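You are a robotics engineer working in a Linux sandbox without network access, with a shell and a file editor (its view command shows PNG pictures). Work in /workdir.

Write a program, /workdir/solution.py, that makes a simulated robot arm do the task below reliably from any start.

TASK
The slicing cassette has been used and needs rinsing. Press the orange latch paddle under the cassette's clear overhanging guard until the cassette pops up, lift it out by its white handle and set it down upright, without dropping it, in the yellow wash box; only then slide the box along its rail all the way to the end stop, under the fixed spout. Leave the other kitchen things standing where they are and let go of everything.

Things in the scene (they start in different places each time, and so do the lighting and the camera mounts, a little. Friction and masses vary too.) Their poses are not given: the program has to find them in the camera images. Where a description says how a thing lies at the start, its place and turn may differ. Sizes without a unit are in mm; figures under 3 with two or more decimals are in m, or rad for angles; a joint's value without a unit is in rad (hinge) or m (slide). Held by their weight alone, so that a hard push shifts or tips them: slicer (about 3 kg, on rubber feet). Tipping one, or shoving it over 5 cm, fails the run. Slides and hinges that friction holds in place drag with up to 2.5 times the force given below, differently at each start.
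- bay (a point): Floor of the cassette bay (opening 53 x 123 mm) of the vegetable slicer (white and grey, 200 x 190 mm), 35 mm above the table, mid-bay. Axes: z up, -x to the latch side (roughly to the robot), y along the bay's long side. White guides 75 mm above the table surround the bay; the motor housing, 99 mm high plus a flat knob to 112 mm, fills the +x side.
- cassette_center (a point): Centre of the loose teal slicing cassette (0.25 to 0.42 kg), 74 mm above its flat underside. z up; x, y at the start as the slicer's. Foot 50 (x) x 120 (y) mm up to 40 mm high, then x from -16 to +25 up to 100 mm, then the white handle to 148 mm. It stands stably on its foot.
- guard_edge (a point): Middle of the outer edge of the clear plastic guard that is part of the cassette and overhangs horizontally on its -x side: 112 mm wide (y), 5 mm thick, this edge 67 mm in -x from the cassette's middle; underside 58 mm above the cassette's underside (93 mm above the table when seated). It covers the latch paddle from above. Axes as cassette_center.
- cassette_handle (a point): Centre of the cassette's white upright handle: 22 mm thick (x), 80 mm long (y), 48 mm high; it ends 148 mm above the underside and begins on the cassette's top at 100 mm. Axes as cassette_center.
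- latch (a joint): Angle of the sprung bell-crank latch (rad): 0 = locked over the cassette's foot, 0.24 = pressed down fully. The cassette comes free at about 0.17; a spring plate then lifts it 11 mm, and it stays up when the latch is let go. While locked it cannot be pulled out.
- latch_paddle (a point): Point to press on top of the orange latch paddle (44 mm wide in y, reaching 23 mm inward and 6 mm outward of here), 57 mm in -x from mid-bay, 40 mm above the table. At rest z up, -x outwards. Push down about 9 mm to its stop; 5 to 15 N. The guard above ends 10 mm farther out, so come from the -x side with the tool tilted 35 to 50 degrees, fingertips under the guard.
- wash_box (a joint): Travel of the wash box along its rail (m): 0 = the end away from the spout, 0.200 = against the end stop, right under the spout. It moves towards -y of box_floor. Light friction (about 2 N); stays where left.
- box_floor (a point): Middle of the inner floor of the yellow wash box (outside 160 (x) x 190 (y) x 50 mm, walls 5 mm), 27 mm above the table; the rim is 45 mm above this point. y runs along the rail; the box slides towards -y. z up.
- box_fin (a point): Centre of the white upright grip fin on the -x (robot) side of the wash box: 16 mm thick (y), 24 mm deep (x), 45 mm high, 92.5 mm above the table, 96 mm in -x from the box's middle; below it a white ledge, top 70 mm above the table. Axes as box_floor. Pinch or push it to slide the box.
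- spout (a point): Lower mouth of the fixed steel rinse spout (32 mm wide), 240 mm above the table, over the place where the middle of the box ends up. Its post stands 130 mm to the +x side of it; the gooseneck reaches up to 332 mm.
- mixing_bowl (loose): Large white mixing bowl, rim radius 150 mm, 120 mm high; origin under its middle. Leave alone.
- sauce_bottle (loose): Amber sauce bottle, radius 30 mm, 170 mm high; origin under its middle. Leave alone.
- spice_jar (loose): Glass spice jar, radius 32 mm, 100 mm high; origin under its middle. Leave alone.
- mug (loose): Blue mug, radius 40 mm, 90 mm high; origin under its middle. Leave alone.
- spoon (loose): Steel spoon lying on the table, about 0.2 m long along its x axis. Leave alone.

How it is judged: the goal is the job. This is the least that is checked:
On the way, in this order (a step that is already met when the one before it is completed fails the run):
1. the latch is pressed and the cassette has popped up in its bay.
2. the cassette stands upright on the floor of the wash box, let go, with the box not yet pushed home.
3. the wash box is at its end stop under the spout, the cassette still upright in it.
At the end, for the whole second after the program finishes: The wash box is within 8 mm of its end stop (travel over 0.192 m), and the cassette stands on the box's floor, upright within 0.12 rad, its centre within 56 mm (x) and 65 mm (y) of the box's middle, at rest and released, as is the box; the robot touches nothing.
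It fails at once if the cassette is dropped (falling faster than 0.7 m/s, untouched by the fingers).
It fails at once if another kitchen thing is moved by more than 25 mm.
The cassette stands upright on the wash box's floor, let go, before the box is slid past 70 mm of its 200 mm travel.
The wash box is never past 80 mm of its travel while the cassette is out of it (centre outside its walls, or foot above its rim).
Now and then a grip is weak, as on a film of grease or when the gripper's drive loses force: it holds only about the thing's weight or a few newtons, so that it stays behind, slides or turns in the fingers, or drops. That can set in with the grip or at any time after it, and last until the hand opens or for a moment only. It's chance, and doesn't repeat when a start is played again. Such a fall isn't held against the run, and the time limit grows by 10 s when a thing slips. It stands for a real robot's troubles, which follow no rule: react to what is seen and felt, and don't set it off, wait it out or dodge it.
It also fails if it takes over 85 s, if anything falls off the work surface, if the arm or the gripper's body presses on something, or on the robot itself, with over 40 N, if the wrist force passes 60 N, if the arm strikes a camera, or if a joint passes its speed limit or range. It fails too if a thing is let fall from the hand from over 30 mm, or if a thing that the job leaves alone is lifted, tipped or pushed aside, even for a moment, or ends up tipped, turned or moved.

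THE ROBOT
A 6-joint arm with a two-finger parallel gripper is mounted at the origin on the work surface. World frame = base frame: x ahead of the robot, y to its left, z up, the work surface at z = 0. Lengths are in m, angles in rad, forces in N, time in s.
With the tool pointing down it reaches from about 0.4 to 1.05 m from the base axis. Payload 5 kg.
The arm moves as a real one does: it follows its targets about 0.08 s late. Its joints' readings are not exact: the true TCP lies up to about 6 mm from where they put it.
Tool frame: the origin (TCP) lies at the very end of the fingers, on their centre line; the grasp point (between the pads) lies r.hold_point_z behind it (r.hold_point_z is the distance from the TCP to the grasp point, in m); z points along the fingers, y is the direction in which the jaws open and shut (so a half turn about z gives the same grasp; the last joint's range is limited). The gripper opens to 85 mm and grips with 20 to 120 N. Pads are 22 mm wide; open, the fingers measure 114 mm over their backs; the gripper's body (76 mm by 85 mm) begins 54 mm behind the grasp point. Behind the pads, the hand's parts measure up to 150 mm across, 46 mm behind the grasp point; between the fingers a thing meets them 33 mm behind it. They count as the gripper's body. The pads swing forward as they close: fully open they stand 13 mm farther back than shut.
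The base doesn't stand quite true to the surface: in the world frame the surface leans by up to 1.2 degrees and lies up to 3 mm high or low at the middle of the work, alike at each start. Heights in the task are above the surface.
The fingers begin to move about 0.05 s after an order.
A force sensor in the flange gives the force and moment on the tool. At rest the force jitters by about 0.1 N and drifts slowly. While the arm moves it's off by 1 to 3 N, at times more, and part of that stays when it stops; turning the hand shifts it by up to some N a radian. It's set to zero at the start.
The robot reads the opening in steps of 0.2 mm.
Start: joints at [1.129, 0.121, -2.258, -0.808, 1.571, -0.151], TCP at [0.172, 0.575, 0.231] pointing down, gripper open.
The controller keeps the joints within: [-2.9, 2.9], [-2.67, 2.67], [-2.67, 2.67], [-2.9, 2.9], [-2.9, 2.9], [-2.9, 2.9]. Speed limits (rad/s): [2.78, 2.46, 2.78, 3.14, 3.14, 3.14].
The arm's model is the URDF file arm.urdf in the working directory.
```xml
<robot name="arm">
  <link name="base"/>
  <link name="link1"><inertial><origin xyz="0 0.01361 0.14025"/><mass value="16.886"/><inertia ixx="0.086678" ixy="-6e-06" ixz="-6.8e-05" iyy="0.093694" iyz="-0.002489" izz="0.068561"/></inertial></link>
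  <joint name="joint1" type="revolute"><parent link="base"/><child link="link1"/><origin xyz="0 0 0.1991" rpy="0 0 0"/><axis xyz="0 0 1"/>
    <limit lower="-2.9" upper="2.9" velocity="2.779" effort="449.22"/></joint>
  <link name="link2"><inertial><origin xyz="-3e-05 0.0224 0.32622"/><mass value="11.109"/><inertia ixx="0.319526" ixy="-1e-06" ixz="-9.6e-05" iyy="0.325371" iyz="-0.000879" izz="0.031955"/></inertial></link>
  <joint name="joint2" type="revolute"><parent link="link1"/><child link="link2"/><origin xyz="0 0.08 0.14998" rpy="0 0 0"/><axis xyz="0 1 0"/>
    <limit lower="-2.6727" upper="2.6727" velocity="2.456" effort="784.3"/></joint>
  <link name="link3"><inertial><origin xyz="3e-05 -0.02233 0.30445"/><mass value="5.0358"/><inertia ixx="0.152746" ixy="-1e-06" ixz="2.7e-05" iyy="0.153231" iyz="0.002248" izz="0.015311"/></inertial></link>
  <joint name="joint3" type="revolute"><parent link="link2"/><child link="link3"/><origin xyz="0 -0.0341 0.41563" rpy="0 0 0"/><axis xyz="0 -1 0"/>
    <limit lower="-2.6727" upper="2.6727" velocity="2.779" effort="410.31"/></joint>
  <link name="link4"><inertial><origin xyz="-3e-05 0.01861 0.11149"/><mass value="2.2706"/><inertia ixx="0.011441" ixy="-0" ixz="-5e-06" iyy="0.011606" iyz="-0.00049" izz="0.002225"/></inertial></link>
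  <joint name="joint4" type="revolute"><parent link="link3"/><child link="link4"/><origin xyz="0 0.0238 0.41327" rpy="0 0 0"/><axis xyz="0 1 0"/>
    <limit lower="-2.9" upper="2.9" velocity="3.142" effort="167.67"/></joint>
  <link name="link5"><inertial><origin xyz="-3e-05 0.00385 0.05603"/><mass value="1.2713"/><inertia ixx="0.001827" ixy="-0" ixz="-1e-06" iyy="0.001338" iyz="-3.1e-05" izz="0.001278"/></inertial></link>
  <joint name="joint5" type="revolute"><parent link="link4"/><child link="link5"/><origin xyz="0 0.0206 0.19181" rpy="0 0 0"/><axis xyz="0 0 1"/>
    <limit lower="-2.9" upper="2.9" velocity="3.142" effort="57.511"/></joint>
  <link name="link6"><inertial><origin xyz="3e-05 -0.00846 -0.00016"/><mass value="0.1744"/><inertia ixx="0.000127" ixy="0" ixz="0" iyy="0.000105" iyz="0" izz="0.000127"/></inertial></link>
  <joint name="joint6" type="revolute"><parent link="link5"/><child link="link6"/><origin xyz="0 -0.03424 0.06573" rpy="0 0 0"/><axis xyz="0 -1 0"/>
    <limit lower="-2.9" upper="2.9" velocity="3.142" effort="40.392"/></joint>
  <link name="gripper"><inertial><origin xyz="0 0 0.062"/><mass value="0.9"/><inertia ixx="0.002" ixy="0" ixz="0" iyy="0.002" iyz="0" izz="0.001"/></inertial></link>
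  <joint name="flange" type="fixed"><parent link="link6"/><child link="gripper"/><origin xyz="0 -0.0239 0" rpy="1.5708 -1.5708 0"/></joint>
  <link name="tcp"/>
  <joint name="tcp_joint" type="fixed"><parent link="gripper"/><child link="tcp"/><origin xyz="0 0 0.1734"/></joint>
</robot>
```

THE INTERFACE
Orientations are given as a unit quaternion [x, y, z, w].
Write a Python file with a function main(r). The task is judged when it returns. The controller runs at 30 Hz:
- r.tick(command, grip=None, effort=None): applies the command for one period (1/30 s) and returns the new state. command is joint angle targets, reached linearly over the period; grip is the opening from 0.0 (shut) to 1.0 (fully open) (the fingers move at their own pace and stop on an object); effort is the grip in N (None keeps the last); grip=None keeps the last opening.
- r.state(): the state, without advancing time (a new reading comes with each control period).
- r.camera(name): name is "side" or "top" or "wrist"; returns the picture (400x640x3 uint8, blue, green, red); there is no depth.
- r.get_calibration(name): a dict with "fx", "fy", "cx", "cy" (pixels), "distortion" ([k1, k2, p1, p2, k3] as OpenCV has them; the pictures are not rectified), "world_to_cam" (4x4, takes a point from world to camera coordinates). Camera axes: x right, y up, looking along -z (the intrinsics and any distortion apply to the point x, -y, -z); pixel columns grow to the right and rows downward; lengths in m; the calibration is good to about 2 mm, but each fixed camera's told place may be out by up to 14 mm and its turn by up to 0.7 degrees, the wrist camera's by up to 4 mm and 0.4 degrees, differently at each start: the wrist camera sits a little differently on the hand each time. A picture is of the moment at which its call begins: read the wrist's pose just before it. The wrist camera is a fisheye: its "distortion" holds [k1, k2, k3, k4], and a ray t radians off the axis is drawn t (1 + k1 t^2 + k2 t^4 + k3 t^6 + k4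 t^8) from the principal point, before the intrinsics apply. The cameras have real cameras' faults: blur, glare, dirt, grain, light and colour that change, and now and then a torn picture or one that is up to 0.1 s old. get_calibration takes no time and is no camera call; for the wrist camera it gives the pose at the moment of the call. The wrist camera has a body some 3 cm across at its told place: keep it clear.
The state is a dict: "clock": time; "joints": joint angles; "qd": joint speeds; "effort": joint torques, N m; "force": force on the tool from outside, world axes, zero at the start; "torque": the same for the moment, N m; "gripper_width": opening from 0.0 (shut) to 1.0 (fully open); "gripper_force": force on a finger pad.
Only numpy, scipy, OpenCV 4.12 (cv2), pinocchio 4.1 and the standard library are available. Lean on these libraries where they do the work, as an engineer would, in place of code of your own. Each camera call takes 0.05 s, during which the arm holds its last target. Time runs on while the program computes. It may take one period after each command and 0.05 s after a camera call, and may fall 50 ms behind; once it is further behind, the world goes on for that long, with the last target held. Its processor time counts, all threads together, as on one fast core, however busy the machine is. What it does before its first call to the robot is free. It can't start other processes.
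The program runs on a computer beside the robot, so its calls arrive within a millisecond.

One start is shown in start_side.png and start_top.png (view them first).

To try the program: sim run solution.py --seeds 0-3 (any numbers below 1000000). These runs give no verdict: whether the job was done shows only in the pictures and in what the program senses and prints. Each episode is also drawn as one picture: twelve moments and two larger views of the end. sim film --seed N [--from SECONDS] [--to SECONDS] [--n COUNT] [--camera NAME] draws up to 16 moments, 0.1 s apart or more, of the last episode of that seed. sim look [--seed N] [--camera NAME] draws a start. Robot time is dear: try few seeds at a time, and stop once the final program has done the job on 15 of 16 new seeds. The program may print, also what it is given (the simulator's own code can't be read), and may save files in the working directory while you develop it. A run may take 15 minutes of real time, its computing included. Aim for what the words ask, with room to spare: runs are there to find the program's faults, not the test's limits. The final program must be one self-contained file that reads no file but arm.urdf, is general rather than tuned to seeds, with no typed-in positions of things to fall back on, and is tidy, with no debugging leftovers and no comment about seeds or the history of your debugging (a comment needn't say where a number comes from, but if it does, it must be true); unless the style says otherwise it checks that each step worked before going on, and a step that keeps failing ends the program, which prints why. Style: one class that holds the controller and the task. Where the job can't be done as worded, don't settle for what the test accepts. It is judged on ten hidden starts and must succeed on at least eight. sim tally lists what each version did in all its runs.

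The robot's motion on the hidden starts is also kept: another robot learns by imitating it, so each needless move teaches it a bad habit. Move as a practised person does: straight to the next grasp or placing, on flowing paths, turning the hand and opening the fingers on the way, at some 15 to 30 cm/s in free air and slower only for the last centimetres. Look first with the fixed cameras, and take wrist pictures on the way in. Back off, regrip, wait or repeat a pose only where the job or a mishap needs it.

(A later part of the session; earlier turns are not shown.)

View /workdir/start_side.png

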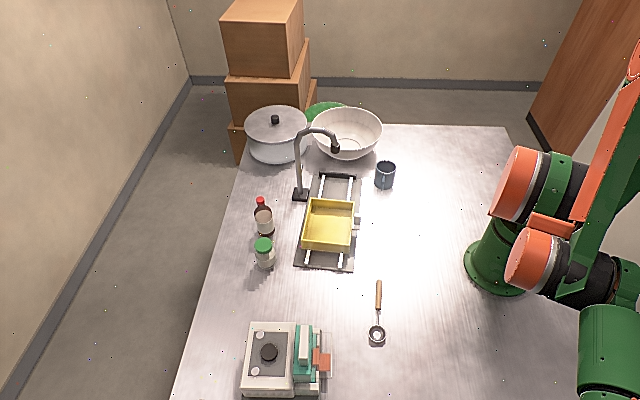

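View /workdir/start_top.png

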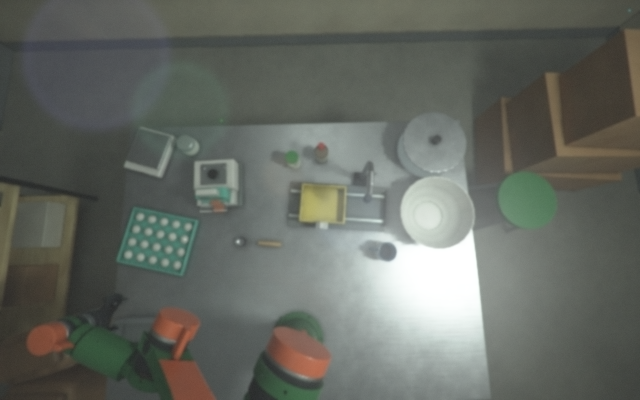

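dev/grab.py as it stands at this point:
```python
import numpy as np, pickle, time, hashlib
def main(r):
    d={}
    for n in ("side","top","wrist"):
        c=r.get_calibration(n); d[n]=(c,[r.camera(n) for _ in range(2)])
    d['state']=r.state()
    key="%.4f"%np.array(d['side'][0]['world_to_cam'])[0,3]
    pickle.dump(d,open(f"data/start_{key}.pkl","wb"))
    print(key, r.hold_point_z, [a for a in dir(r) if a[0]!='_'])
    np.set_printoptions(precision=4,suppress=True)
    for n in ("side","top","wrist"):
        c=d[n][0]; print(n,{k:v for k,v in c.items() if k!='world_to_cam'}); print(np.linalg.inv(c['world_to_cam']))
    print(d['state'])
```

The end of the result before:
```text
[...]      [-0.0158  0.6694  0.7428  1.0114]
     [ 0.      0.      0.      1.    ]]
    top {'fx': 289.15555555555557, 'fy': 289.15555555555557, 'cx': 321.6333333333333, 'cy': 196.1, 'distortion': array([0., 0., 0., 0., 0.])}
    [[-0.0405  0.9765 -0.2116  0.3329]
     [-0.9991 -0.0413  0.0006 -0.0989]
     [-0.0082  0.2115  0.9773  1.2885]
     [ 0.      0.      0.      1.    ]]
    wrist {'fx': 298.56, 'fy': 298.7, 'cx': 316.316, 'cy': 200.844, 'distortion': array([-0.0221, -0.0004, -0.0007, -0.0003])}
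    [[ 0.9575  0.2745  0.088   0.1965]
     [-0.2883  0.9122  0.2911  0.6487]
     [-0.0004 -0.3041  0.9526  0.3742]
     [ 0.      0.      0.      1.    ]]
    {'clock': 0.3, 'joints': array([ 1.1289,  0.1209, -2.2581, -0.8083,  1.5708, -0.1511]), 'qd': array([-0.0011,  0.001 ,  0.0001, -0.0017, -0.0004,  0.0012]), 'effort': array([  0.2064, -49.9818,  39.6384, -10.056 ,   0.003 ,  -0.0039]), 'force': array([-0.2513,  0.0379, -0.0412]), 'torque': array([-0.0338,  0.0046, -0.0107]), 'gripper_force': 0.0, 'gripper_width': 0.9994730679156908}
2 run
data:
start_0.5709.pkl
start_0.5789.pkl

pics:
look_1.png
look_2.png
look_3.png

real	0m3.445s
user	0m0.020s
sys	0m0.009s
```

```bash
cd /workdir; cat > dev/a.py <<'E'
import numpy as np,pickle,cv2,pinocchio as pin
np.set_printoptions(precision=4,suppress=True)
d=pickle.load(open('data/start_0.5789.pkl','rb'))
m=pin.buildModelFromUrdf('arm.urdf');D=m.createData();q=d['state']['joints']
pin.framesForwardKinematics(m,D,q);T=D.oMf[m.getFrameId('tcp')].homogeneous
print(T);print(np.linalg.inv(T)@np.linalg.inv(d['wrist'][0]['world_to_cam']))
d0=pickle.load(open('data/start_0.5709.pkl','rb'))
cv2.imwrite('pics/a.png',np.vstack([np.hstack([x['top'][1][0],x['wrist'][1][0]]) for x in (d0,d)]))
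cv2.imwrite('pics/b.png',np.hstack([cv2.resize(d['side'][1][0][265:395,220:350],None,fx=6,fy=6,interpolation=cv2.INTER_CUBIC),cv2.resize(d['side'][1][0][140:270,280:410],None,fx=6,fy=6,interpolation=cv2.INTER_CUBIC)]))
E
python3 dev/a.py
```

View /workdir/pics/a.png

View /workdir/pics/b.png

```text
[[ 0.2867  0.958   0.      0.172 ]
 [ 0.958  -0.2867  0.      0.5748]
 [ 0.      0.     -1.      0.2313]
 [ 0.      0.      0.      1.    ]]
[[-0.0016  0.9526  0.3041  0.0778]
 [ 1.      0.0015  0.0008  0.0023]
 [ 0.0004  0.3041 -0.9526 -0.1429]
 [ 0.      0.      0.      1.    ]]
```

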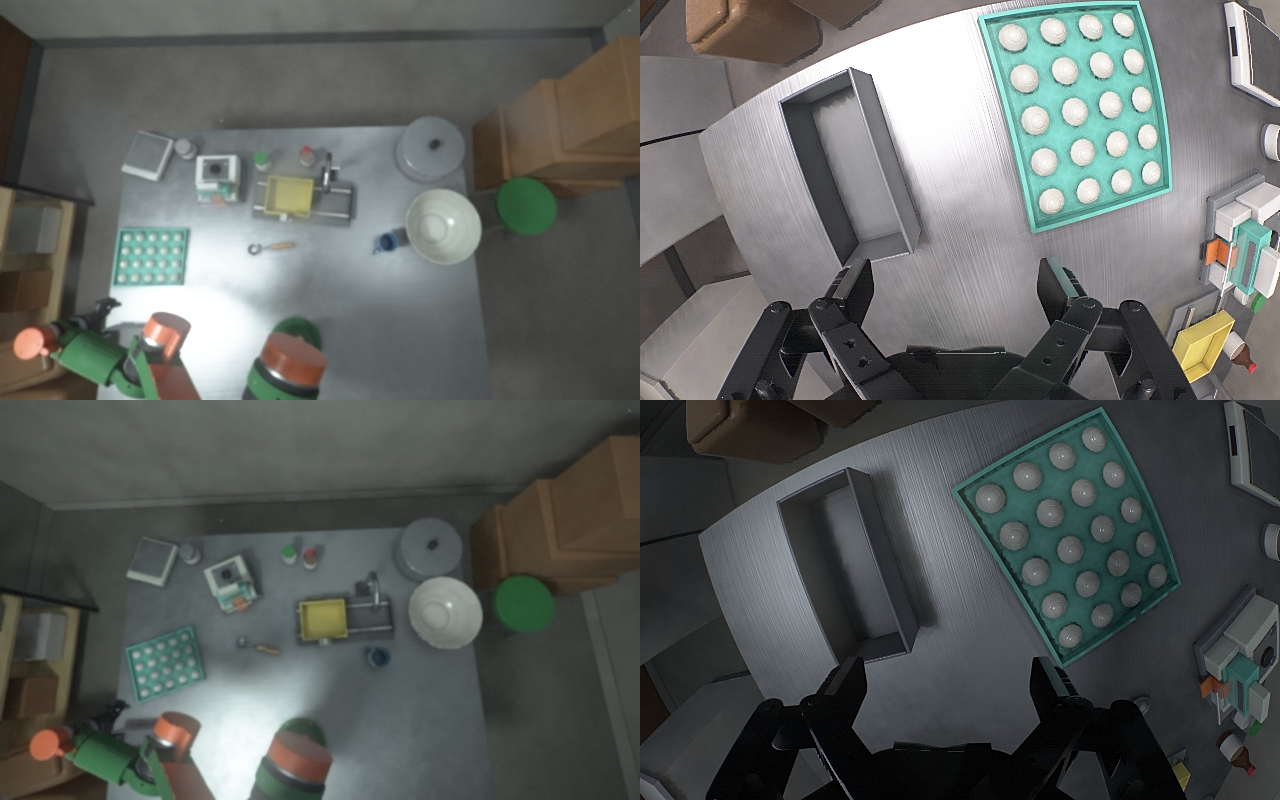

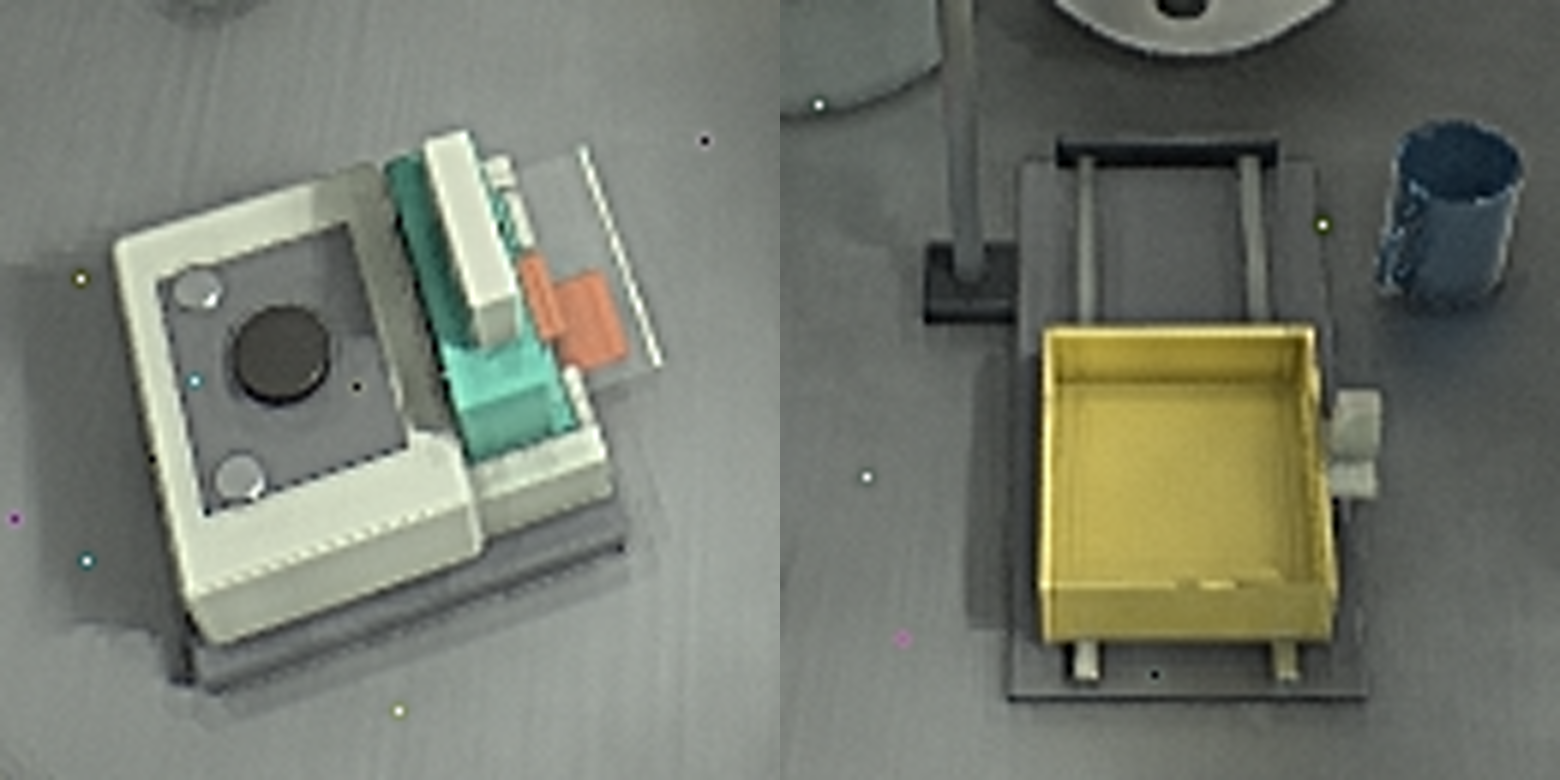

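```bash
cd /workdir; rm data/*; cat > dev/grab.py <<'E'
import numpy as np, pickle
def main(r):
    d={}
    for n in ("side","top","wrist"):
        c=r.get_calibration(n); d[n]=(c,[r.camera(n) for _ in range(2)])
    d['state']=r.state()
    pickle.dump(d,open("data/start_new.pkl","wb"))
E
for s in 0 1 2 3 4 5 6 7 8 9 10 11; do sim run dev/grab.py --seeds $s >/dev/null; mv data/start_new.pkl data/start_$s.pkl; done
cat > dev/a.py <<'E'
import numpy as np,pickle,cv2
D=[pickle.load(open(f'data/start_{s}.pkl','rb')) for s in range(12)]
def grid(L,n): return np.vstack([np.hstack(L[i:i+n]) for i in range(0,len(L),n)])
cv2.imwrite('pics/a.png',grid([d['side'][1][0][100:,140:480] for d in D],4))
cv2.imwrite('pics/b.png',grid([cv2.resize(d['top'][1][0][100:300,100:440],None,fx=1.5,fy=1.5) for d in D],3))
cv2.imwrite('pics/c.png',grid([d['wrist'][1][0][200:,100:540] for d in D],3))
E
python3 dev/a.py
```

View /workdir/pics/a.png

View /workdir/pics/b.png

View /workdir/pics/c.png

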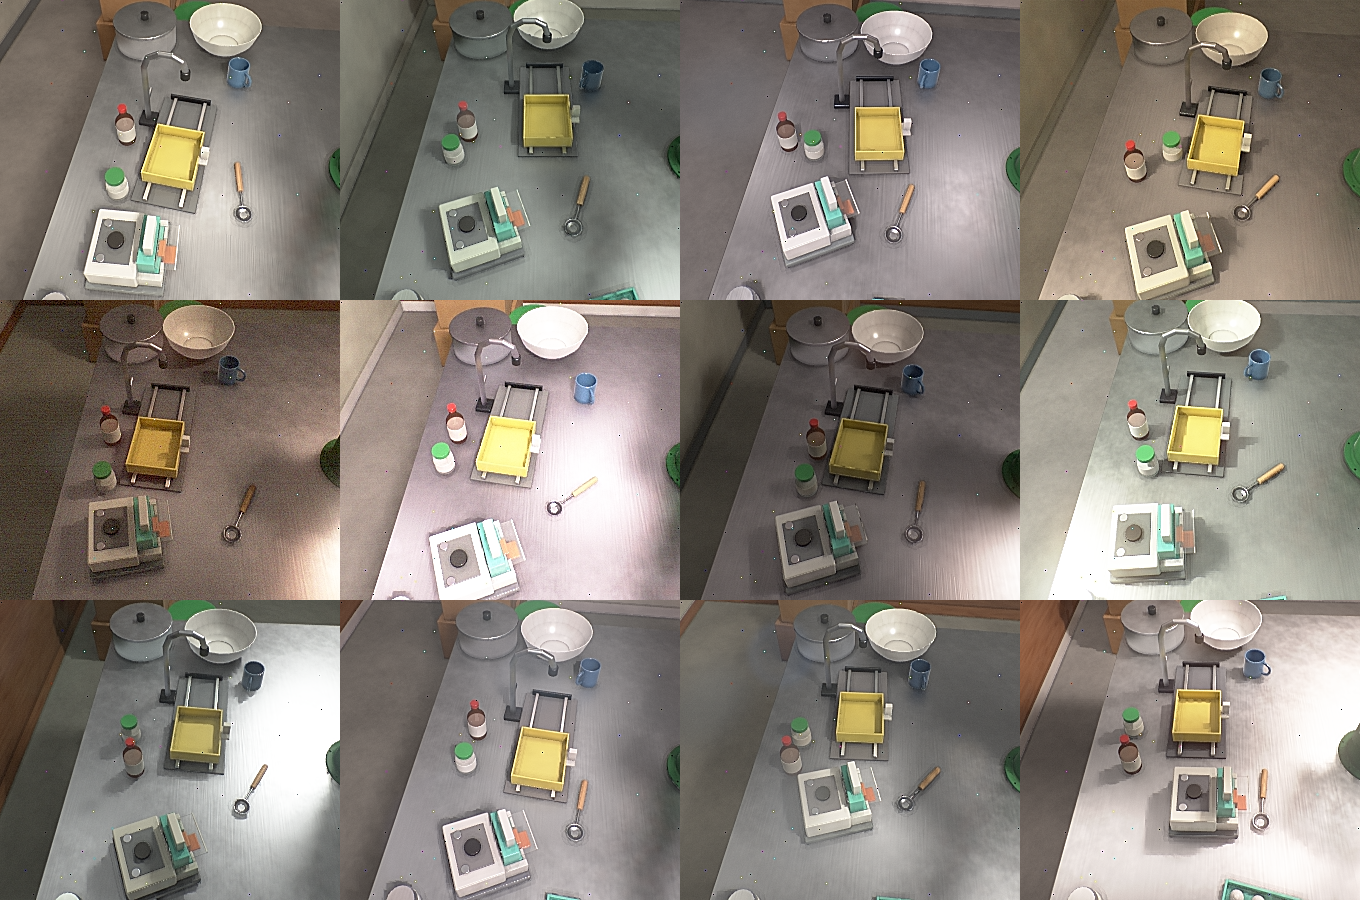

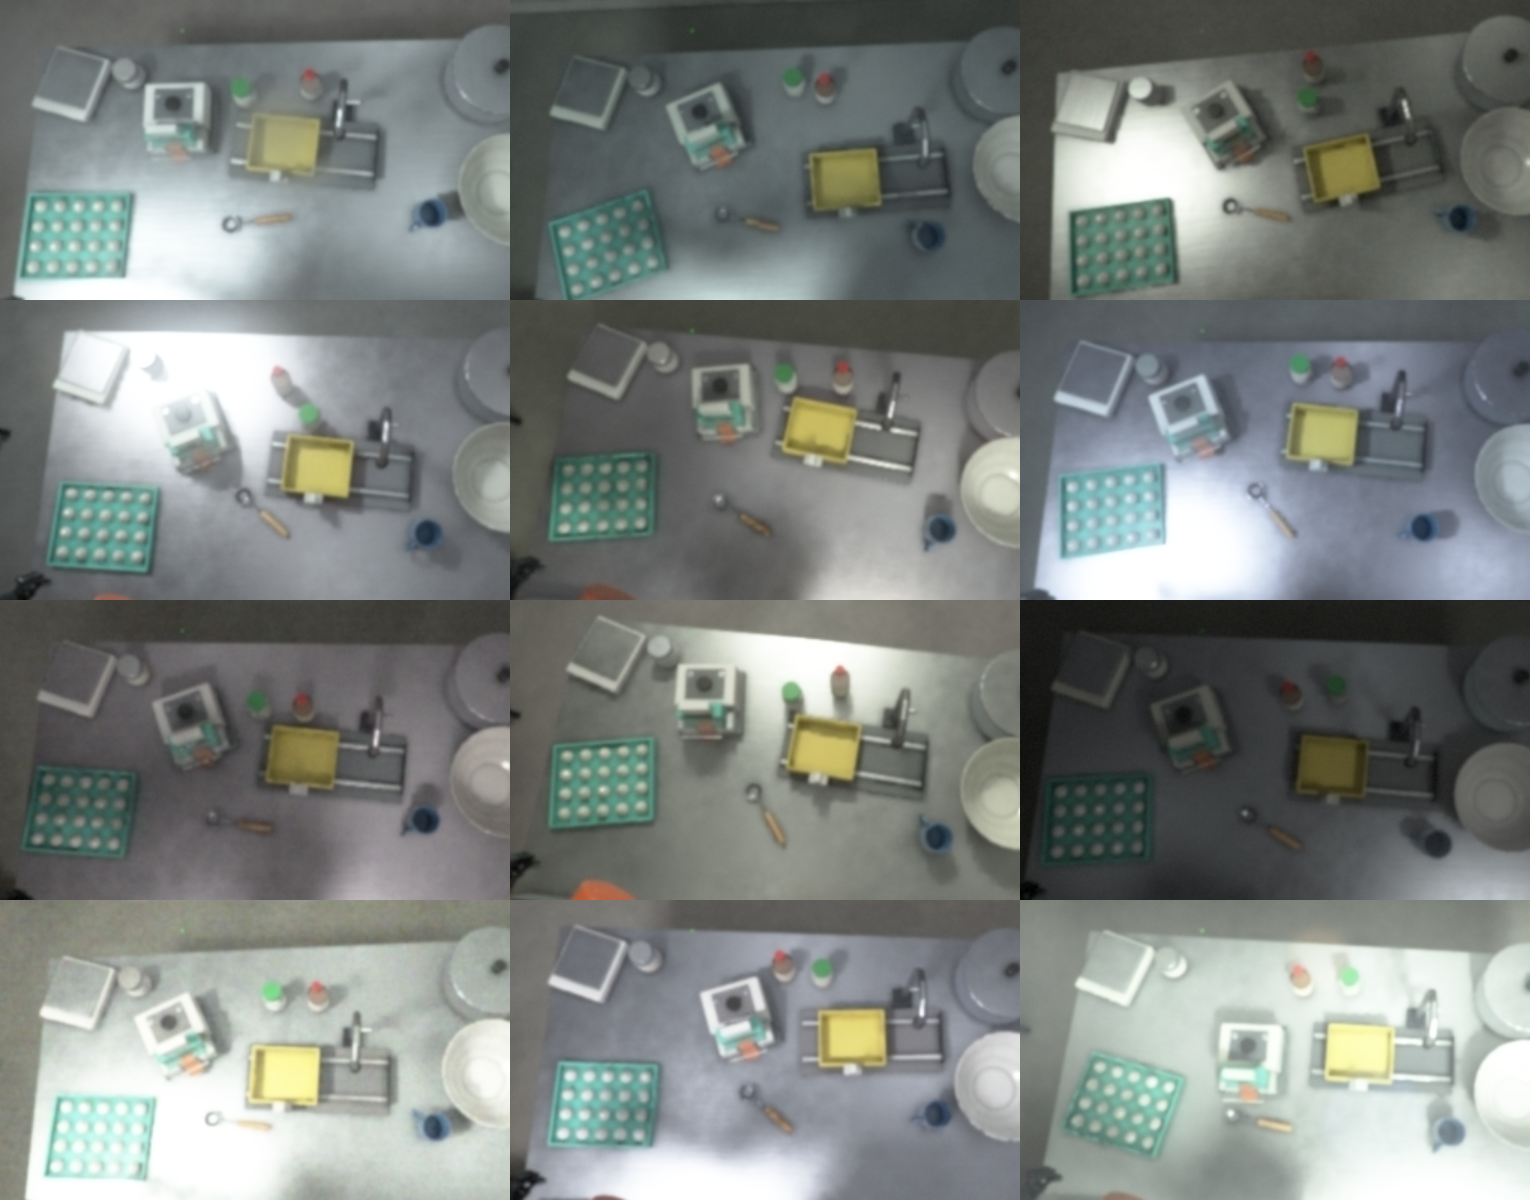

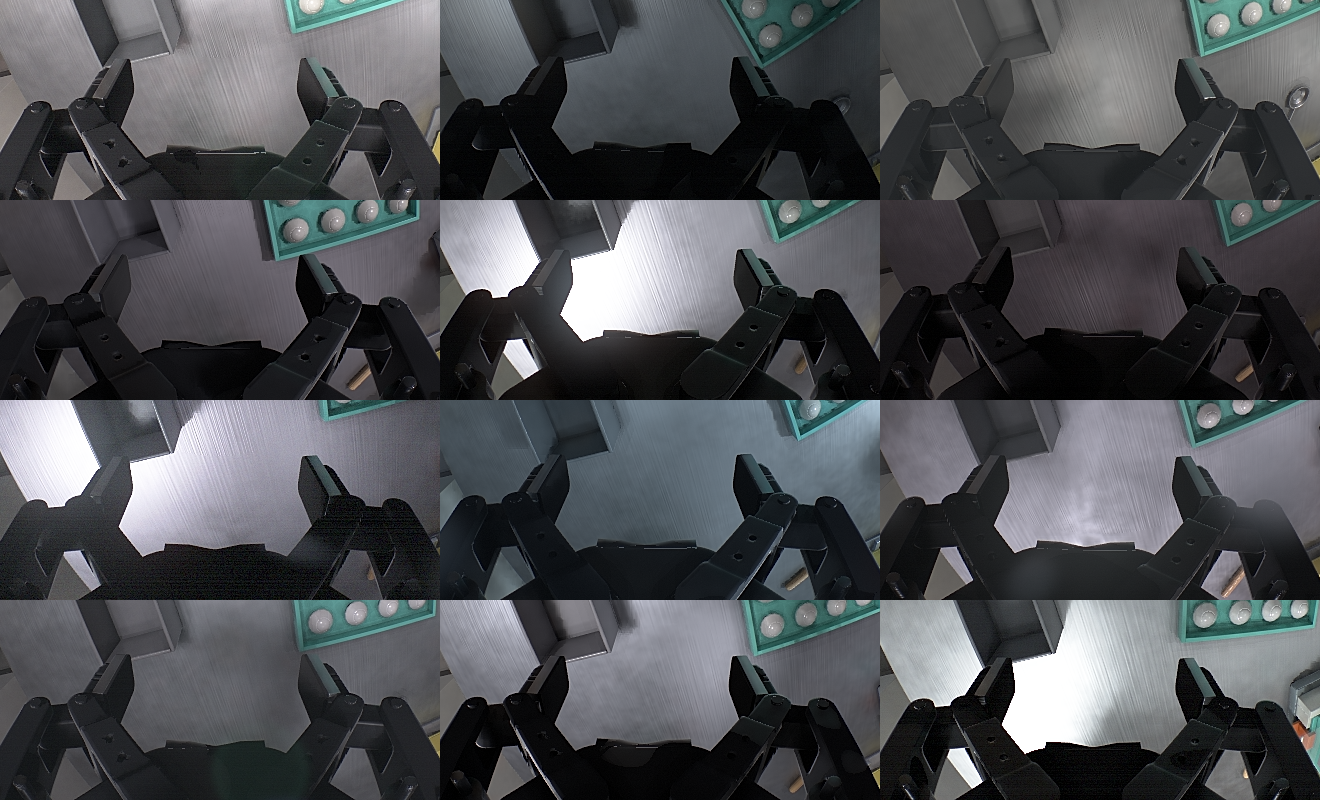

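```bash
cd /workdir; cat > dev/lib.py <<'E'
import numpy as np, cv2, pickle, pinocchio as pin
from scipy.spatial.transform import Rotation as Rot
np.set_printoptions(precision=4,suppress=True,linewidth=160)
M=pin.buildModelFromUrdf('arm.urdf');MD=M.createData();FID=M.getFrameId('tcp')
def fk(q):
    pin.framesForwardKinematics(M,MD,np.array(q));return MD.oMf[FID].homogeneous.copy()
def ik(T,q):
    q=np.array(q)
    for _ in range(30):
        C=fk(q);e=np.r_[T[:3,3]-C[:3,3],pin.log3(T[:3,:3]@C[:3,:3].T)]
        if np.abs(e).max()<1e-6:break
        J=pin.computeFrameJacobian(M,MD,q,FID,pin.LOCAL_WORLD_ALIGNED)
        q+=np.linalg.solve(J.T@J+1e-6*np.eye(6),J.T@e)
    return q
def pose(p,yaw=0):
    T=np.eye(4);T[:3,:3]=Rot.from_euler('z',yaw).as_matrix();T[:3,3]=p;return T
def tool(p,yaw=0,tilt=0):
    T=pose(p,yaw);T[:3,:3]=T[:3,:3]@Rot.from_euler('y',-tilt).as_matrix()@np.diag([1,-1,-1]);return T
def K(c): return np.array([[c['fx'],0,c['cx']],[0,c['fy'],c['cy']],[0,0,1.]])
def W(c): return np.diag([1,-1,-1,1.])@c['world_to_cam']
def proj(c,P):
    w=W(c);X=(np.asarray(P,float).reshape(-1,3)@w[:3,:3].T+w[:3,3])[None];z=np.zeros(3)
    f=cv2.fisheye.projectPoints if len(c['distortion'])==4 else cv2.projectPoints
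    return f(X,z,z,K(c),np.array(c['distortion']))[0].reshape(-1,2)
def ray(c,uv):
    f=cv2.fisheye.undistortPoints if len(c['distortion'])==4 else cv2.undistortPoints
    n=f(np.array(uv,float).reshape(-1,1,2),K(c),np.array(c['distortion'])).reshape(-1,2)
    T=np.linalg.inv(W(c));return T[:3,3],np.c_[n,np.ones(len(n))]@T[:3,:3].T
def back(c,uv,z):
    o,d=ray(c,uv);return o+d*((z-o[2])/d[:,2:])
def grid(L,n):
    L=list(L)+[L[0]*0]*(-len(L)%n);return np.vstack([np.hstack(L[i:i+n]) for i in range(0,len(L),n)])
E
cat > dev/a.py <<'E'
from lib import *
d=pickle.load(open('data/start_1.pkl','rb'));c=d['side'][0]
P=back(c,np.array([(425,138),(468,130),(515,293),(472,303)])/6+(219.5,264.5),.183);print(P,P.mean(0))
P=back(c,(np.array([(1043,326),(1314,326),(1338,590),(1038,590)])-(780,0))/6+(279.5,139.5),.072);print(P,P.mean(0))
E
python3 dev/a.py
```

```text
[[0.6493 0.2218 0.183 ]
 [0.6314 0.2172 0.183 ]
 [0.605  0.2893 0.183 ]
 [0.622  0.2944 0.183 ]] [0.6269 0.2556 0.183 ]
[[ 0.5903 -0.2109  0.072 ]
 [ 0.4297 -0.2173  0.072 ]
 [ 0.4225 -0.0247  0.072 ]
 [ 0.5825 -0.018   0.072 ]] [ 0.5063 -0.1177  0.072 ]
```

```bash
cd /workdir; cat > dev/a.py <<'E'
from lib import *
d=pickle.load(open('data/start_2.pkl','rb'));q=d['state']['joints'];fk(q)
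T=MD.oMi[4].homogeneous.copy();print(T)
out=[]
for n,(x0,y0) in (('side',(440,200)),('top',(0,200))):
    c=d[n][0];im=cv2.resize(d[n][1][0][y0:y0+200,x0:x0+200],None,fx=4,fy=4,interpolation=cv2.INTER_CUBIC)
    a=np.linspace(0,6.28,60)
    for y,col in((-.13,(255,0,0)),(-.09,(0,255,255)),(0,(255,255,0)),(.07,(255,0,255))):
        P=np.c_[.06*np.cos(a),y+0*a,.06*np.sin(a)]@T[:3,:3].T+T[:3,3]
        for u in (proj(c,P)-(x0,y0)+.5)*4: cv2.circle(im,tuple(u.astype(int)),1,col,-1)
    out.append(im)
cv2.imwrite('pics/a.png',np.hstack(out))
for t in (25,30,35,40):
    S=pose((.627,.256,0),.355);q=ik(S@tool((-.063,0,.03),0,np.radians(t)),[.3,.5,-2.2,-1.2,1.57,0]);fk(q);print(t,q,MD.oMi[4].translation)
print(back(d['top'][0],(np.array([(1070,210),(1170,198),(1177,283),(1073,293)])-(1020,0))/1.5+100,.02))
E
python3 dev/a.py
```

View /workdir/pics/a.png

```text
[[ 0.     -0.9039  0.4277  0.0805]
 [ 0.      0.4277  0.9039  0.3332]
 [-1.      0.      0.      0.4628]
 [ 0.      0.      0.      1.    ]]
25 [ 0.2221  1.1115 -2.269  -2.2426  1.6268 -0.1206] [0.2527 0.1285 0.1318]
30 [ 0.2172  1.2051 -2.2345 -2.3883  1.6395 -0.1195] [0.2455 0.1256 0.1027]
35 [ 0.2123  1.2949 -2.1886 -2.5187  1.6525 -0.1172] [0.2408 0.1232 0.073 ]
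40 [ 0.2073  1.3793 -2.1324 -2.6336  1.6655 -0.1135] [0.2387 0.1214 0.0429]
[[0.5218 0.7169 0.02  ]
 [0.5248 0.4268 0.02  ]
 [0.2827 0.4124 0.02  ]
 [0.288  0.7024 0.02  ]]
```

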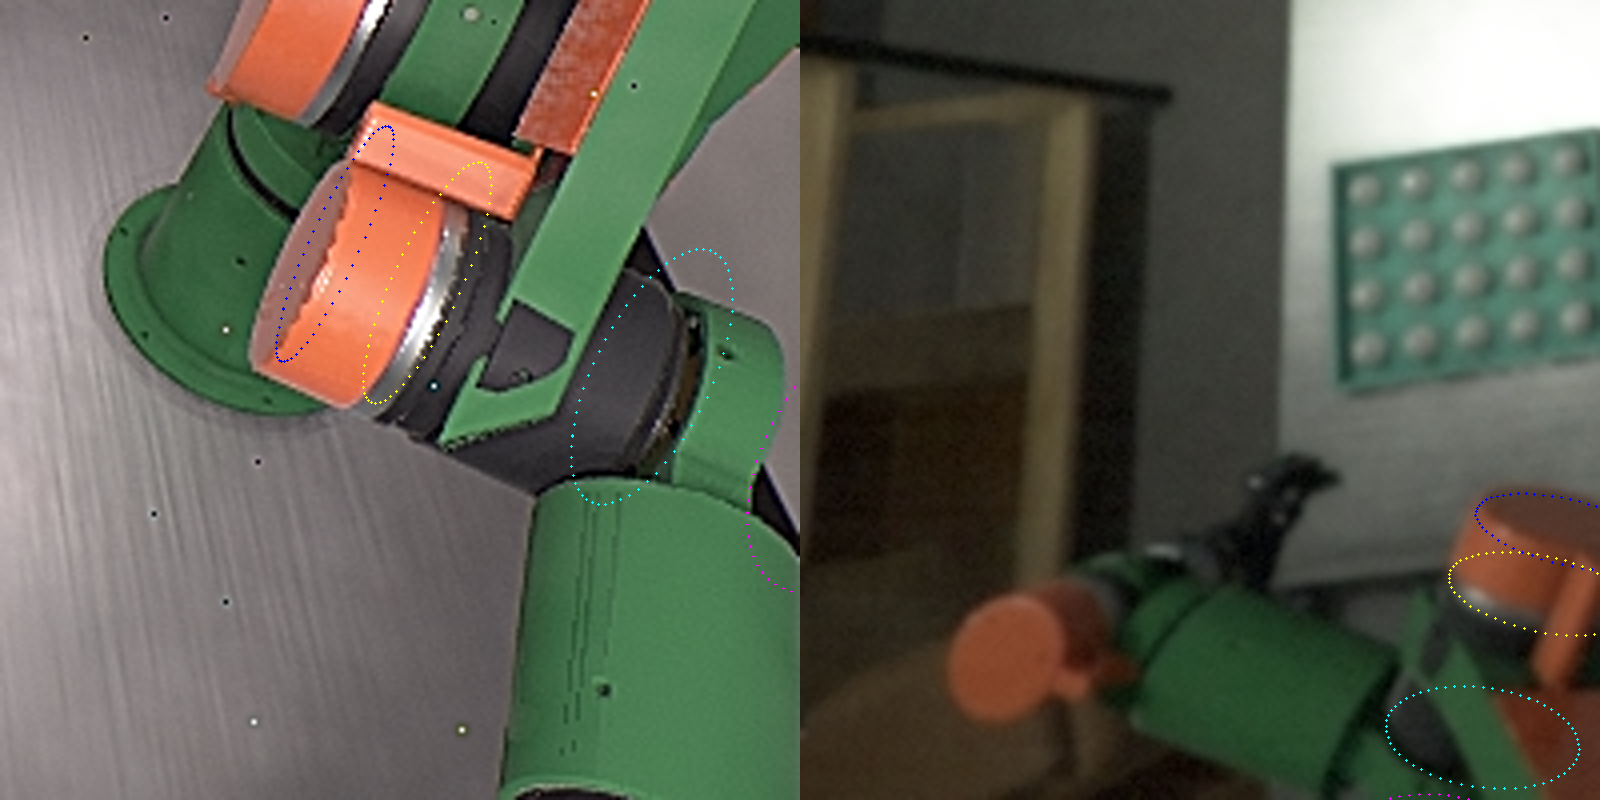

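```bash
cd /workdir; cat dev/lib.py > dev/survey.py; cat >> dev/survey.py <<'E'
def main(r):
    S=pose((.627,.256,0),.355);B=pose((.506,-.118,0),.04);log=[]
    q=np.array(r.state()['joints']);rad=np.radians
    def go(T,d,g):
        nonlocal q
        q1=ik(T,q);n=int(d*30)
        for i in range(1,n+1):
            s=i/n;s=s**3*(10-15*s+6*s*s);r.tick(q+(q1-q)*s,g)
        q=q1
        for i in range(10):r.tick(q)
        log.append({'state':r.state(),**{n:(r.get_calibration(n),r.camera(n)) for n in('wrist','side')}})
    go(S@tool((-.16,.08,.17),-.3,rad(25)),2,0)
    go(S@tool((-.13,0,.12),0,rad(31)),1,0)
    go(S@tool((-.105,0,.06),0,rad(31)),1,0)
    go(S@tool((-.15,-.1,.15),.6,rad(31)),1.3,1)
    go(S@tool((-.08,0,.25),0,rad(10)),1.3,1)
    go(S@tool((0,0,.23),-1.57,0),1.5,.7)
    go(S@tool((0,.13,.2),-1.57,.5),1.3,1)
    go(B@tool((0,.2,.25),-1.57,0),1.3,1)
    go(B@tool((0,.03,.2),-1.57,0),1,1)
    go(B@tool((-.1,.05,.15),-1.57,0),1,0)
    pickle.dump(log,open('data/survey.pkl','wb'))
E
sim run dev/survey.py --seeds 1; cat > dev/a.py <<'E'
from lib import *
L=pickle.load(open('data/survey.pkl','rb'))
cv2.imwrite('pics/a.png',grid([l['wrist'][1] for l in L]+[L[2]['side'][1],L[9]['side'][1]],3))
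E
python3 dev/a.py
```

View /workdir/pics/a.png

```text
seed 1: stopped at 0.38 s: joint 4 passed its speed limit (0.38 s)
  peaks (forces smoothed over 0.04 s; joint_speed as a share of its limit): {'wrist_N': 5.51, 'joint_speed': 1.14}
1 run
Traceback (most recent call last):
  File "/workdir/dev/a.py", line 2, in <module>
    L=pickle.load(open('data/survey.pkl','rb'))
                  ~~~~^^^^^^^^^^^^^^^^^^^^^^^^
FileNotFoundError: [Errno 2] No such file or directory: 'data/survey.pkl'
```

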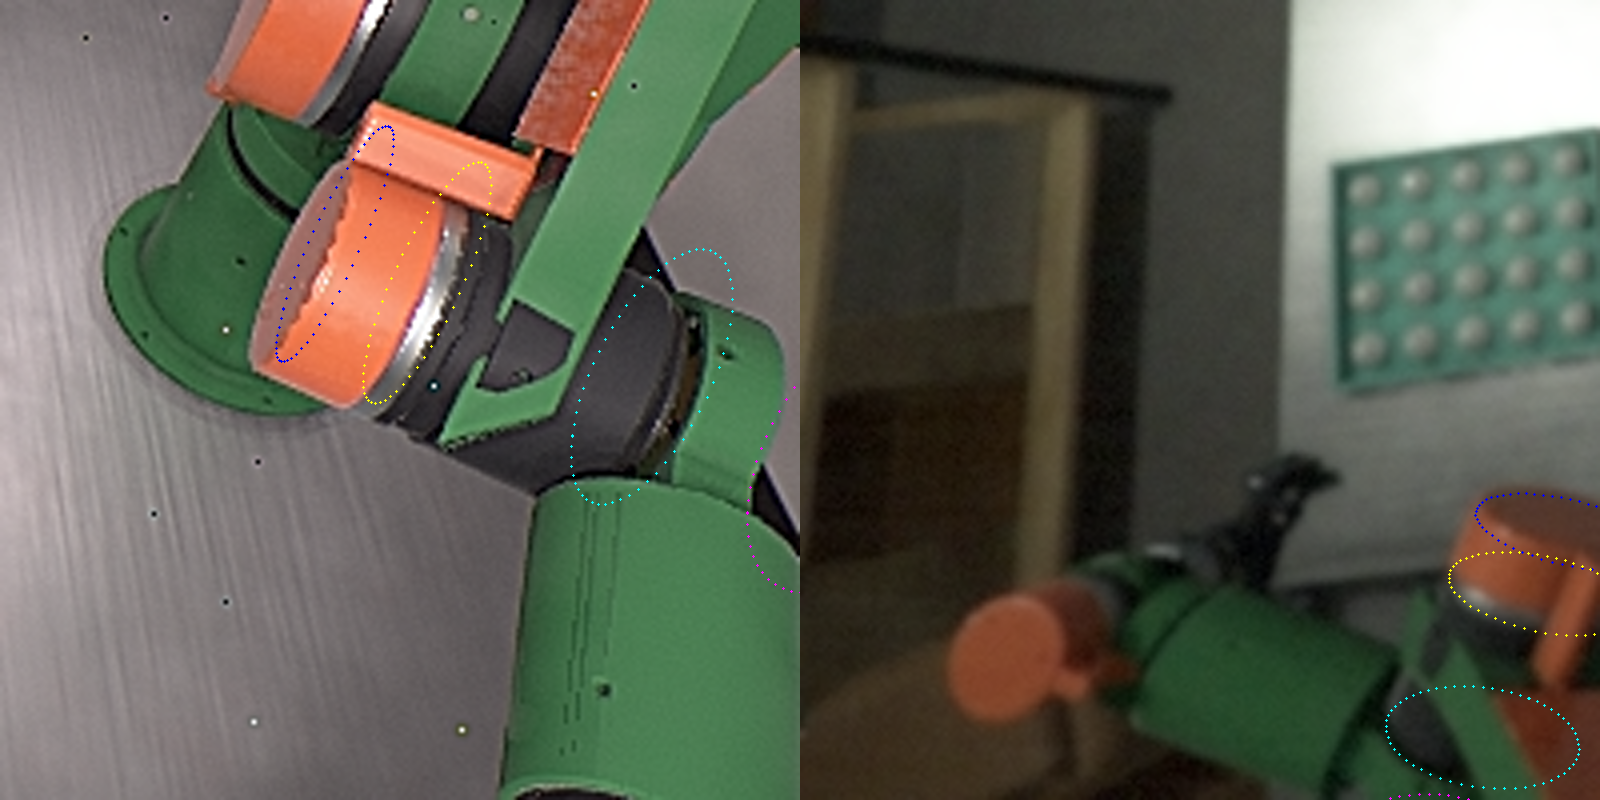

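```bash
cd /workdir; sed -i 's/q+=np.linalg.solve(J.T@J+1e-6\*np.eye(6),J.T@e)/dq=np.linalg.solve(J.T@J+1e-6*np.eye(6),J.T@e);q+=dq*min(1,.15\/np.abs(dq).max())/; s/range(30)/range(60)/' dev/lib.py dev/survey.py
cat > dev/b.py <<'E'
from lib import *
S=pose((.627,.256,0),.355);B=pose((.506,-.118,0),.04);rad=np.radians
for T in [S@tool((-.16,.08,.17),-.3,rad(25)),S@tool((-.13,0,.12),0,rad(31)),S@tool((-.105,0,.06),0,rad(31)),S@tool((-.15,-.1,.15),.6,rad(31)),S@tool((-.08,0,.25),0,rad(10)),S@tool((0,0,.23),-1.57,0),S@tool((0,.13,.2),-1.57,.5),B@tool((0,.2,.25),-1.57,0),B@tool((0,.03,.2),-1.57,0),B@tool((-.1,.05,.15),-1.57,0),B@tool((-.1,.02,.085),-1.57,0)]:
    q=ik(T,[np.arctan2(T[1,3],T[0,3])-.2,.3,-2.3,-1.1,1.57,0]);fk(q);p=MD.oMi[4].translation;print(q,p,np.hypot(*p[:2]))
for s in range(12):
    d=pickle.load(open(f'data/start_{s}.pkl','rb'));c=d['side'][0];im=cv2.GaussianBlur(d['side'][1][0],(0,0),1.5);h=cv2.cvtColor(im,cv2.COLOR_BGR2HSV)
    o=[]
    for lo,hi,z in(((18,130,40),(35,255,255),.05),((70,60,30),(95,255,255),.11)):
        m=cv2.inRange(h,lo,hi);m[:170]=0;m[:,400:]=0;m[:,:220]=0
        if z>.1:m[:260]=0;m[378:]=0;m[:,360:]=0;m[:,:275]=0
        y,x=np.nonzero(m);o.append(back(c,[(x.mean(),y.mean())],z)[0,:2])
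    print(s,o)
E
python3 dev/b.py
```

```text
[ 0.4499  0.6123 -2.6299 -2.0779  1.4075  0.3612] [0.1474 0.1486 0.278 ] 0.20930352457209203
[ 0.1942  1.0096 -2.5159 -2.4901  1.6534 -0.1382] [0.1799 0.1064 0.1871] 0.20902994561722402
[ 0.2032  1.1803 -2.3632 -2.5087  1.6488 -0.1304] [0.204  0.1132 0.127 ] 0.23331371063296302
[-0.1728  0.5832 -2.6431 -1.9076  2.0548 -1.0652] [0.203  0.0353 0.2842] 0.20605438932487244
[ 0.2319  0.1095 -2.3804 -1.0924  1.5921 -0.1213] [0.2721 0.1359 0.4336] 0.3041612739865113
[ 0.2539  0.2828 -2.0545 -0.7665  1.5708  1.4689] [0.3829 0.1714 0.4615] 0.4194922342941996
[ 0.6011  0.4251 -1.9257 -0.6481  1.0871  1.8487] [0.3442 0.3206 0.4371] 0.4703943031933025
[-0.017  -0.162  -2.4697 -0.7369  1.5708  1.513 ] [0.2401 0.0656 0.4815] 0.24895413060095573
[-0.3498  0.0056 -2.5028 -0.9376  1.5708  1.1802] [ 0.2558 -0.0191  0.4315] 0.25650947070786123
[-0.3982 -0.0299 -2.7863 -1.1856  1.5708  1.1318] [0.1587 0.0088 0.3815] 0.15895224360472465
[-0.4644  0.4148 -2.7679 -1.6119  1.5708  1.0656] [ 0.1658 -0.0051  0.3165] 0.16586585341522364
0 [array([0.6102, 0.021 ]), array([0.625 , 0.3631])]
1 [array([ 0.5063, -0.1264]), array([0.6269, 0.2809])]
2 [array([ 0.5591, -0.0661]), array([0.6694, 0.2564])]
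3 [array([ 0.5267, -0.0421]), array([0.5788, 0.3161])]
4 [array([ 0.6526, -0.0224]), array([nan, nan])]
5 [array([ 0.6232, -0.1058]), array([0.6537, 0.3143])]
6 [array([ 0.5828, -0.0238]), array([0.618 , 0.2896])]
7 [array([ 0.6211, -0.0607]), array([0.6402, 0.3553])]
8 [array([ 0.5517, -0.1824]), array([0.5826, 0.3137])]
9 [array([ 0.5131, -0.0192]), array([0.6028, 0.3498])]
10 [array([ 0.6063, -0.1318]), array([0.5949, 0.2069])]
11 [array([ 0.6032, -0.1173]), array([0.5062, 0.2168])]
/workdir/dev/b.py:11: RuntimeWarning: Mean of empty slice.
  y,x=np.nonzero(m);o.append(back(c,[(x.mean(),y.mean())],z)[0,:2])
numpy/_core/_methods.py:144: RuntimeWarning: invalid value encountered in scalar divide
  ret = ret.dtype.type(ret / rcount)
```

```bash
cd /workdir; cat > dev/b.py <<'E'
from lib import *
rad=np.radians
def j4(T):
    d=T[:3,2];w=T[:3,3]-.2315*d;r=np.hypot(*w[:2]);a=np.arctan2(w[1],w[0])-np.arcsin(.0903/r);ri=np.sqrt(r*r-.0903**2)
    e=np.arctan2(d[0]*np.cos(a)+d[1]*np.sin(a),-d[2]);return ri-.2575*np.cos(e),w[2]-.2575*np.sin(e)
def cl(T):
    r,z=j4(T);return min(r-.135,z-.07,np.hypot(r,z-.349)-.18)
def lean(T,f):
    T=T.copy();T[:3,:3]=T[:3,:3]@Rot.from_euler('x',f).as_matrix();return T
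F=np.arange(-60,61,10);print(F, lean(tool((0,0,0),0,.6),.5)[:3,2])
for e in (30,36):
  for x,y,yaw in [(.5,.18,0),(.5,.18,.2),(.5,.18,.42),(.5,.33,0),(.5,.33,.42),(.55,.2,.42),(.58,.2,0),(.58,.3,.42),(.627,.256,.355),(.62,.34,0),(.68,.2,0),(.68,.2,.42),(.68,.35,.42)]:
    S=pose((x,y,0),yaw)
    print(e,x,y,yaw,'\t',np.array([1000*min(cl(lean(S@tool(p,0,rad(e)),rad(f))) for p in((-.063,0,.03),(-.08,0,.06))) for f in F]).astype(int))
E
python3 dev/b.py
```

```text
[-60 -50 -40 -30 -20 -10   0  10  20  30  40  50  60] [ 0.4955  0.4794 -0.7243]
30 0.5 0.18 0 	 [131  76  54  36  14  -2 -18 -31 -42 -50 -54 -53 -40]
30 0.5 0.18 0.2 	 [ 69  48  25   8  -6 -19 -31 -40 -45 -46 -38 -15   2]
30 0.5 0.18 0.42 	 [  1  -8  -6  -9 -21 -31 -37 -39 -35 -20 -11  18  82]
30 0.5 0.33 0 	 [246 209 154 121 105  77  49  24   0 -22 -46 -71 -97]
30 0.5 0.33 0.42 	 [122  79  55  42  36  33  31  31  26  25  29  42  59]
30 0.55 0.2 0.42 	 [ -9 -14  -8   0  11  23  18  16  21  32  40  62 119]
30 0.58 0.2 0 	 [191 145 108  81  61  46  35  24  14   6   1   1  16]
30 0.58 0.3 0.42 	 [ 51  27  20  20  23  27  32  37  44  55  73 103 127]
30 0.627 0.256 0.355 	 [ 32  15  12  15  21  26  32  38  46  57  75 105 152]
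30 0.62 0.34 0 	 [227 191 152 117  89  65  43  23   2 -19 -42 -68 -96]
30 0.68 0.2 0 	 [162 116  85  65  52  42  33  25  15   6  -2  -6  -1]
30 0.68 0.2 0.42 	 [-59 -42 -25  -7   8  23  37  52  70  92 122 160 203]
30 0.68 0.35 0.42 	 [ 32  16  15  18  23  28  32  35  38  42  52  72 111]
36 0.5 0.18 0 	 [124  71  54  27   8  -8 -22 -35 -46 -54 -59 -60 -51]
36 0.5 0.18 0.2 	 [ 68  38  18   3 -10 -24 -37 -47 -54 -56 -51 -30  -3]
36 0.5 0.18 0.42 	 [-31 -42 -40 -32 -25 -37 -46 -50 -48 -35 -12   9  76]
36 0.5 0.33 0 	 [ 242  201  147  119   78   45   16   -7  -30  -53  -75  -98 -123]
36 0.5 0.33 0.42 	 [100  48  21   7   0  -2  -4  -4  -1   4  19  30  58]
36 0.55 0.2 0.42 	 [-42 -47 -41 -32 -22 -11   1   7   9  18  40  53 111]
36 0.58 0.2 0 	 [179 123  78  47  26  11   0 -10 -19 -27 -32 -31 -15]
36 0.58 0.3 0.42 	 [ 20  -6 -14 -14 -11  -7  -3   1   8  19  39  75 119]
36 0.627 0.256 0.355 	 [  0 -18 -21 -19 -13  -8  -3   2  10  21  42  77 134]
36 0.62 0.34 0 	 [ 220  176  128   87   55   30    9  -10  -29  -49  -71  -95 -122]
36 0.68 0.2 0 	 [145  89  52  30  16   6  -1 -10 -18 -27 -36 -40 -34]
36 0.68 0.2 0.42 	 [-89 -73 -56 -40 -25 -11   2  17  35  59  93 140 193]
36 0.68 0.35 0.42 	 [  0 -17 -19 -16 -11  -7  -3   0   1   6  17  39  86]
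```

```bash
cd /workdir; cat >> dev/lib.py <<'E'
def lean(T,f):
    T=T.copy();T[:3,:3]=T[:3,:3]@Rot.from_euler('x',f).as_matrix();return T
rad=np.radians
E
cat dev/lib.py > dev/survey.py; cat >> dev/survey.py <<'E'
S=pose((.627,.256,0),.355);B=pose((.506,-.118,0),.04)
PL=[(lean(S@tool((-.14,.1,.15),0,rad(28)),-.6),2,0),(S@tool((-.12,0,.11),0,rad(31)),1.2,0),(lean(S@tool((-.1,0,.06),0,rad(34)),.5),1.2,0),
(lean(S@tool((-.13,-.1,.15),0,rad(25)),.7),1,1),(S@tool((-.08,0,.25),0,rad(10)),1.5,1),(S@tool((0,0,.22),1.57,0),1.5,.7),(S@tool((0,.13,.2),1.57,-.4),1.3,1),
(B@tool((0.05,.2,.25),1.57,0),1.3,1),(B@tool((0.02,0,.2),1.57,0),1,.3),(B@tool((-.07,-.05,.16),1.57,.6),1.2,.55)]
Q=[ik(T,[np.arctan2(T[1,3],T[0,3])-.2,.3,-2.3,-1.1,1.57,-.5]) for T,_,_ in PL]
def main(r):
    log=[];q=np.array(r.state()['joints'])
    for q1,(T,d,g) in zip(Q,PL):
        n=int(d*30)
        for i in range(1,n+1):
            s=i/n;s=s**3*(10-15*s+6*s*s);r.tick(q+(q1-q)*s,g)
        q=q1
        for i in range(10):r.tick(q)
        log.append({'state':r.state(),**{n:(r.get_calibration(n),r.camera(n)) for n in('wrist','side')}})
    pickle.dump(log,open('data/survey.pkl','wb'))
E
python3 -c "
import sys;sys.path.insert(0,'dev')
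from survey import *
print(np.array(Q)); print(np.abs(np.diff(Q,axis=0)).max(1)*1.875/[p[1] for p in PL[1:]])"
```

```text
[[ 0.6929  0.686  -2.4743 -1.8296  0.8484  0.4008]
 [ 0.1979  1.032  -2.4796 -2.4764  1.6515 -0.135 ]
 [-0.0272  1.1489 -2.3822 -2.3235  2.2496 -0.4086]
 [-0.2666  0.3198 -2.499  -1.0873  2.3631 -0.8504]
 [ 0.2319  0.1095 -2.3805 -1.0924  1.5921 -0.1213]
 [ 0.2539  0.3019 -2.0616 -0.7928  1.5708 -1.6711]
 [ 0.5727  0.4104 -1.9499 -0.6981  1.1808 -1.3342]
 [-0.0118 -0.0283 -2.3534 -0.7543  1.5708 -1.6218]
 [-0.3876  0.0672 -2.4374 -0.9338  1.5708 -1.9976]
 [-0.7665  0.0301 -2.3511 -0.352   1.9726 -2.4715]]
[1.2547 0.9346 2.3179 0.9637 1.9373 0.5625 0.8431 0.7046 0.9091]
```

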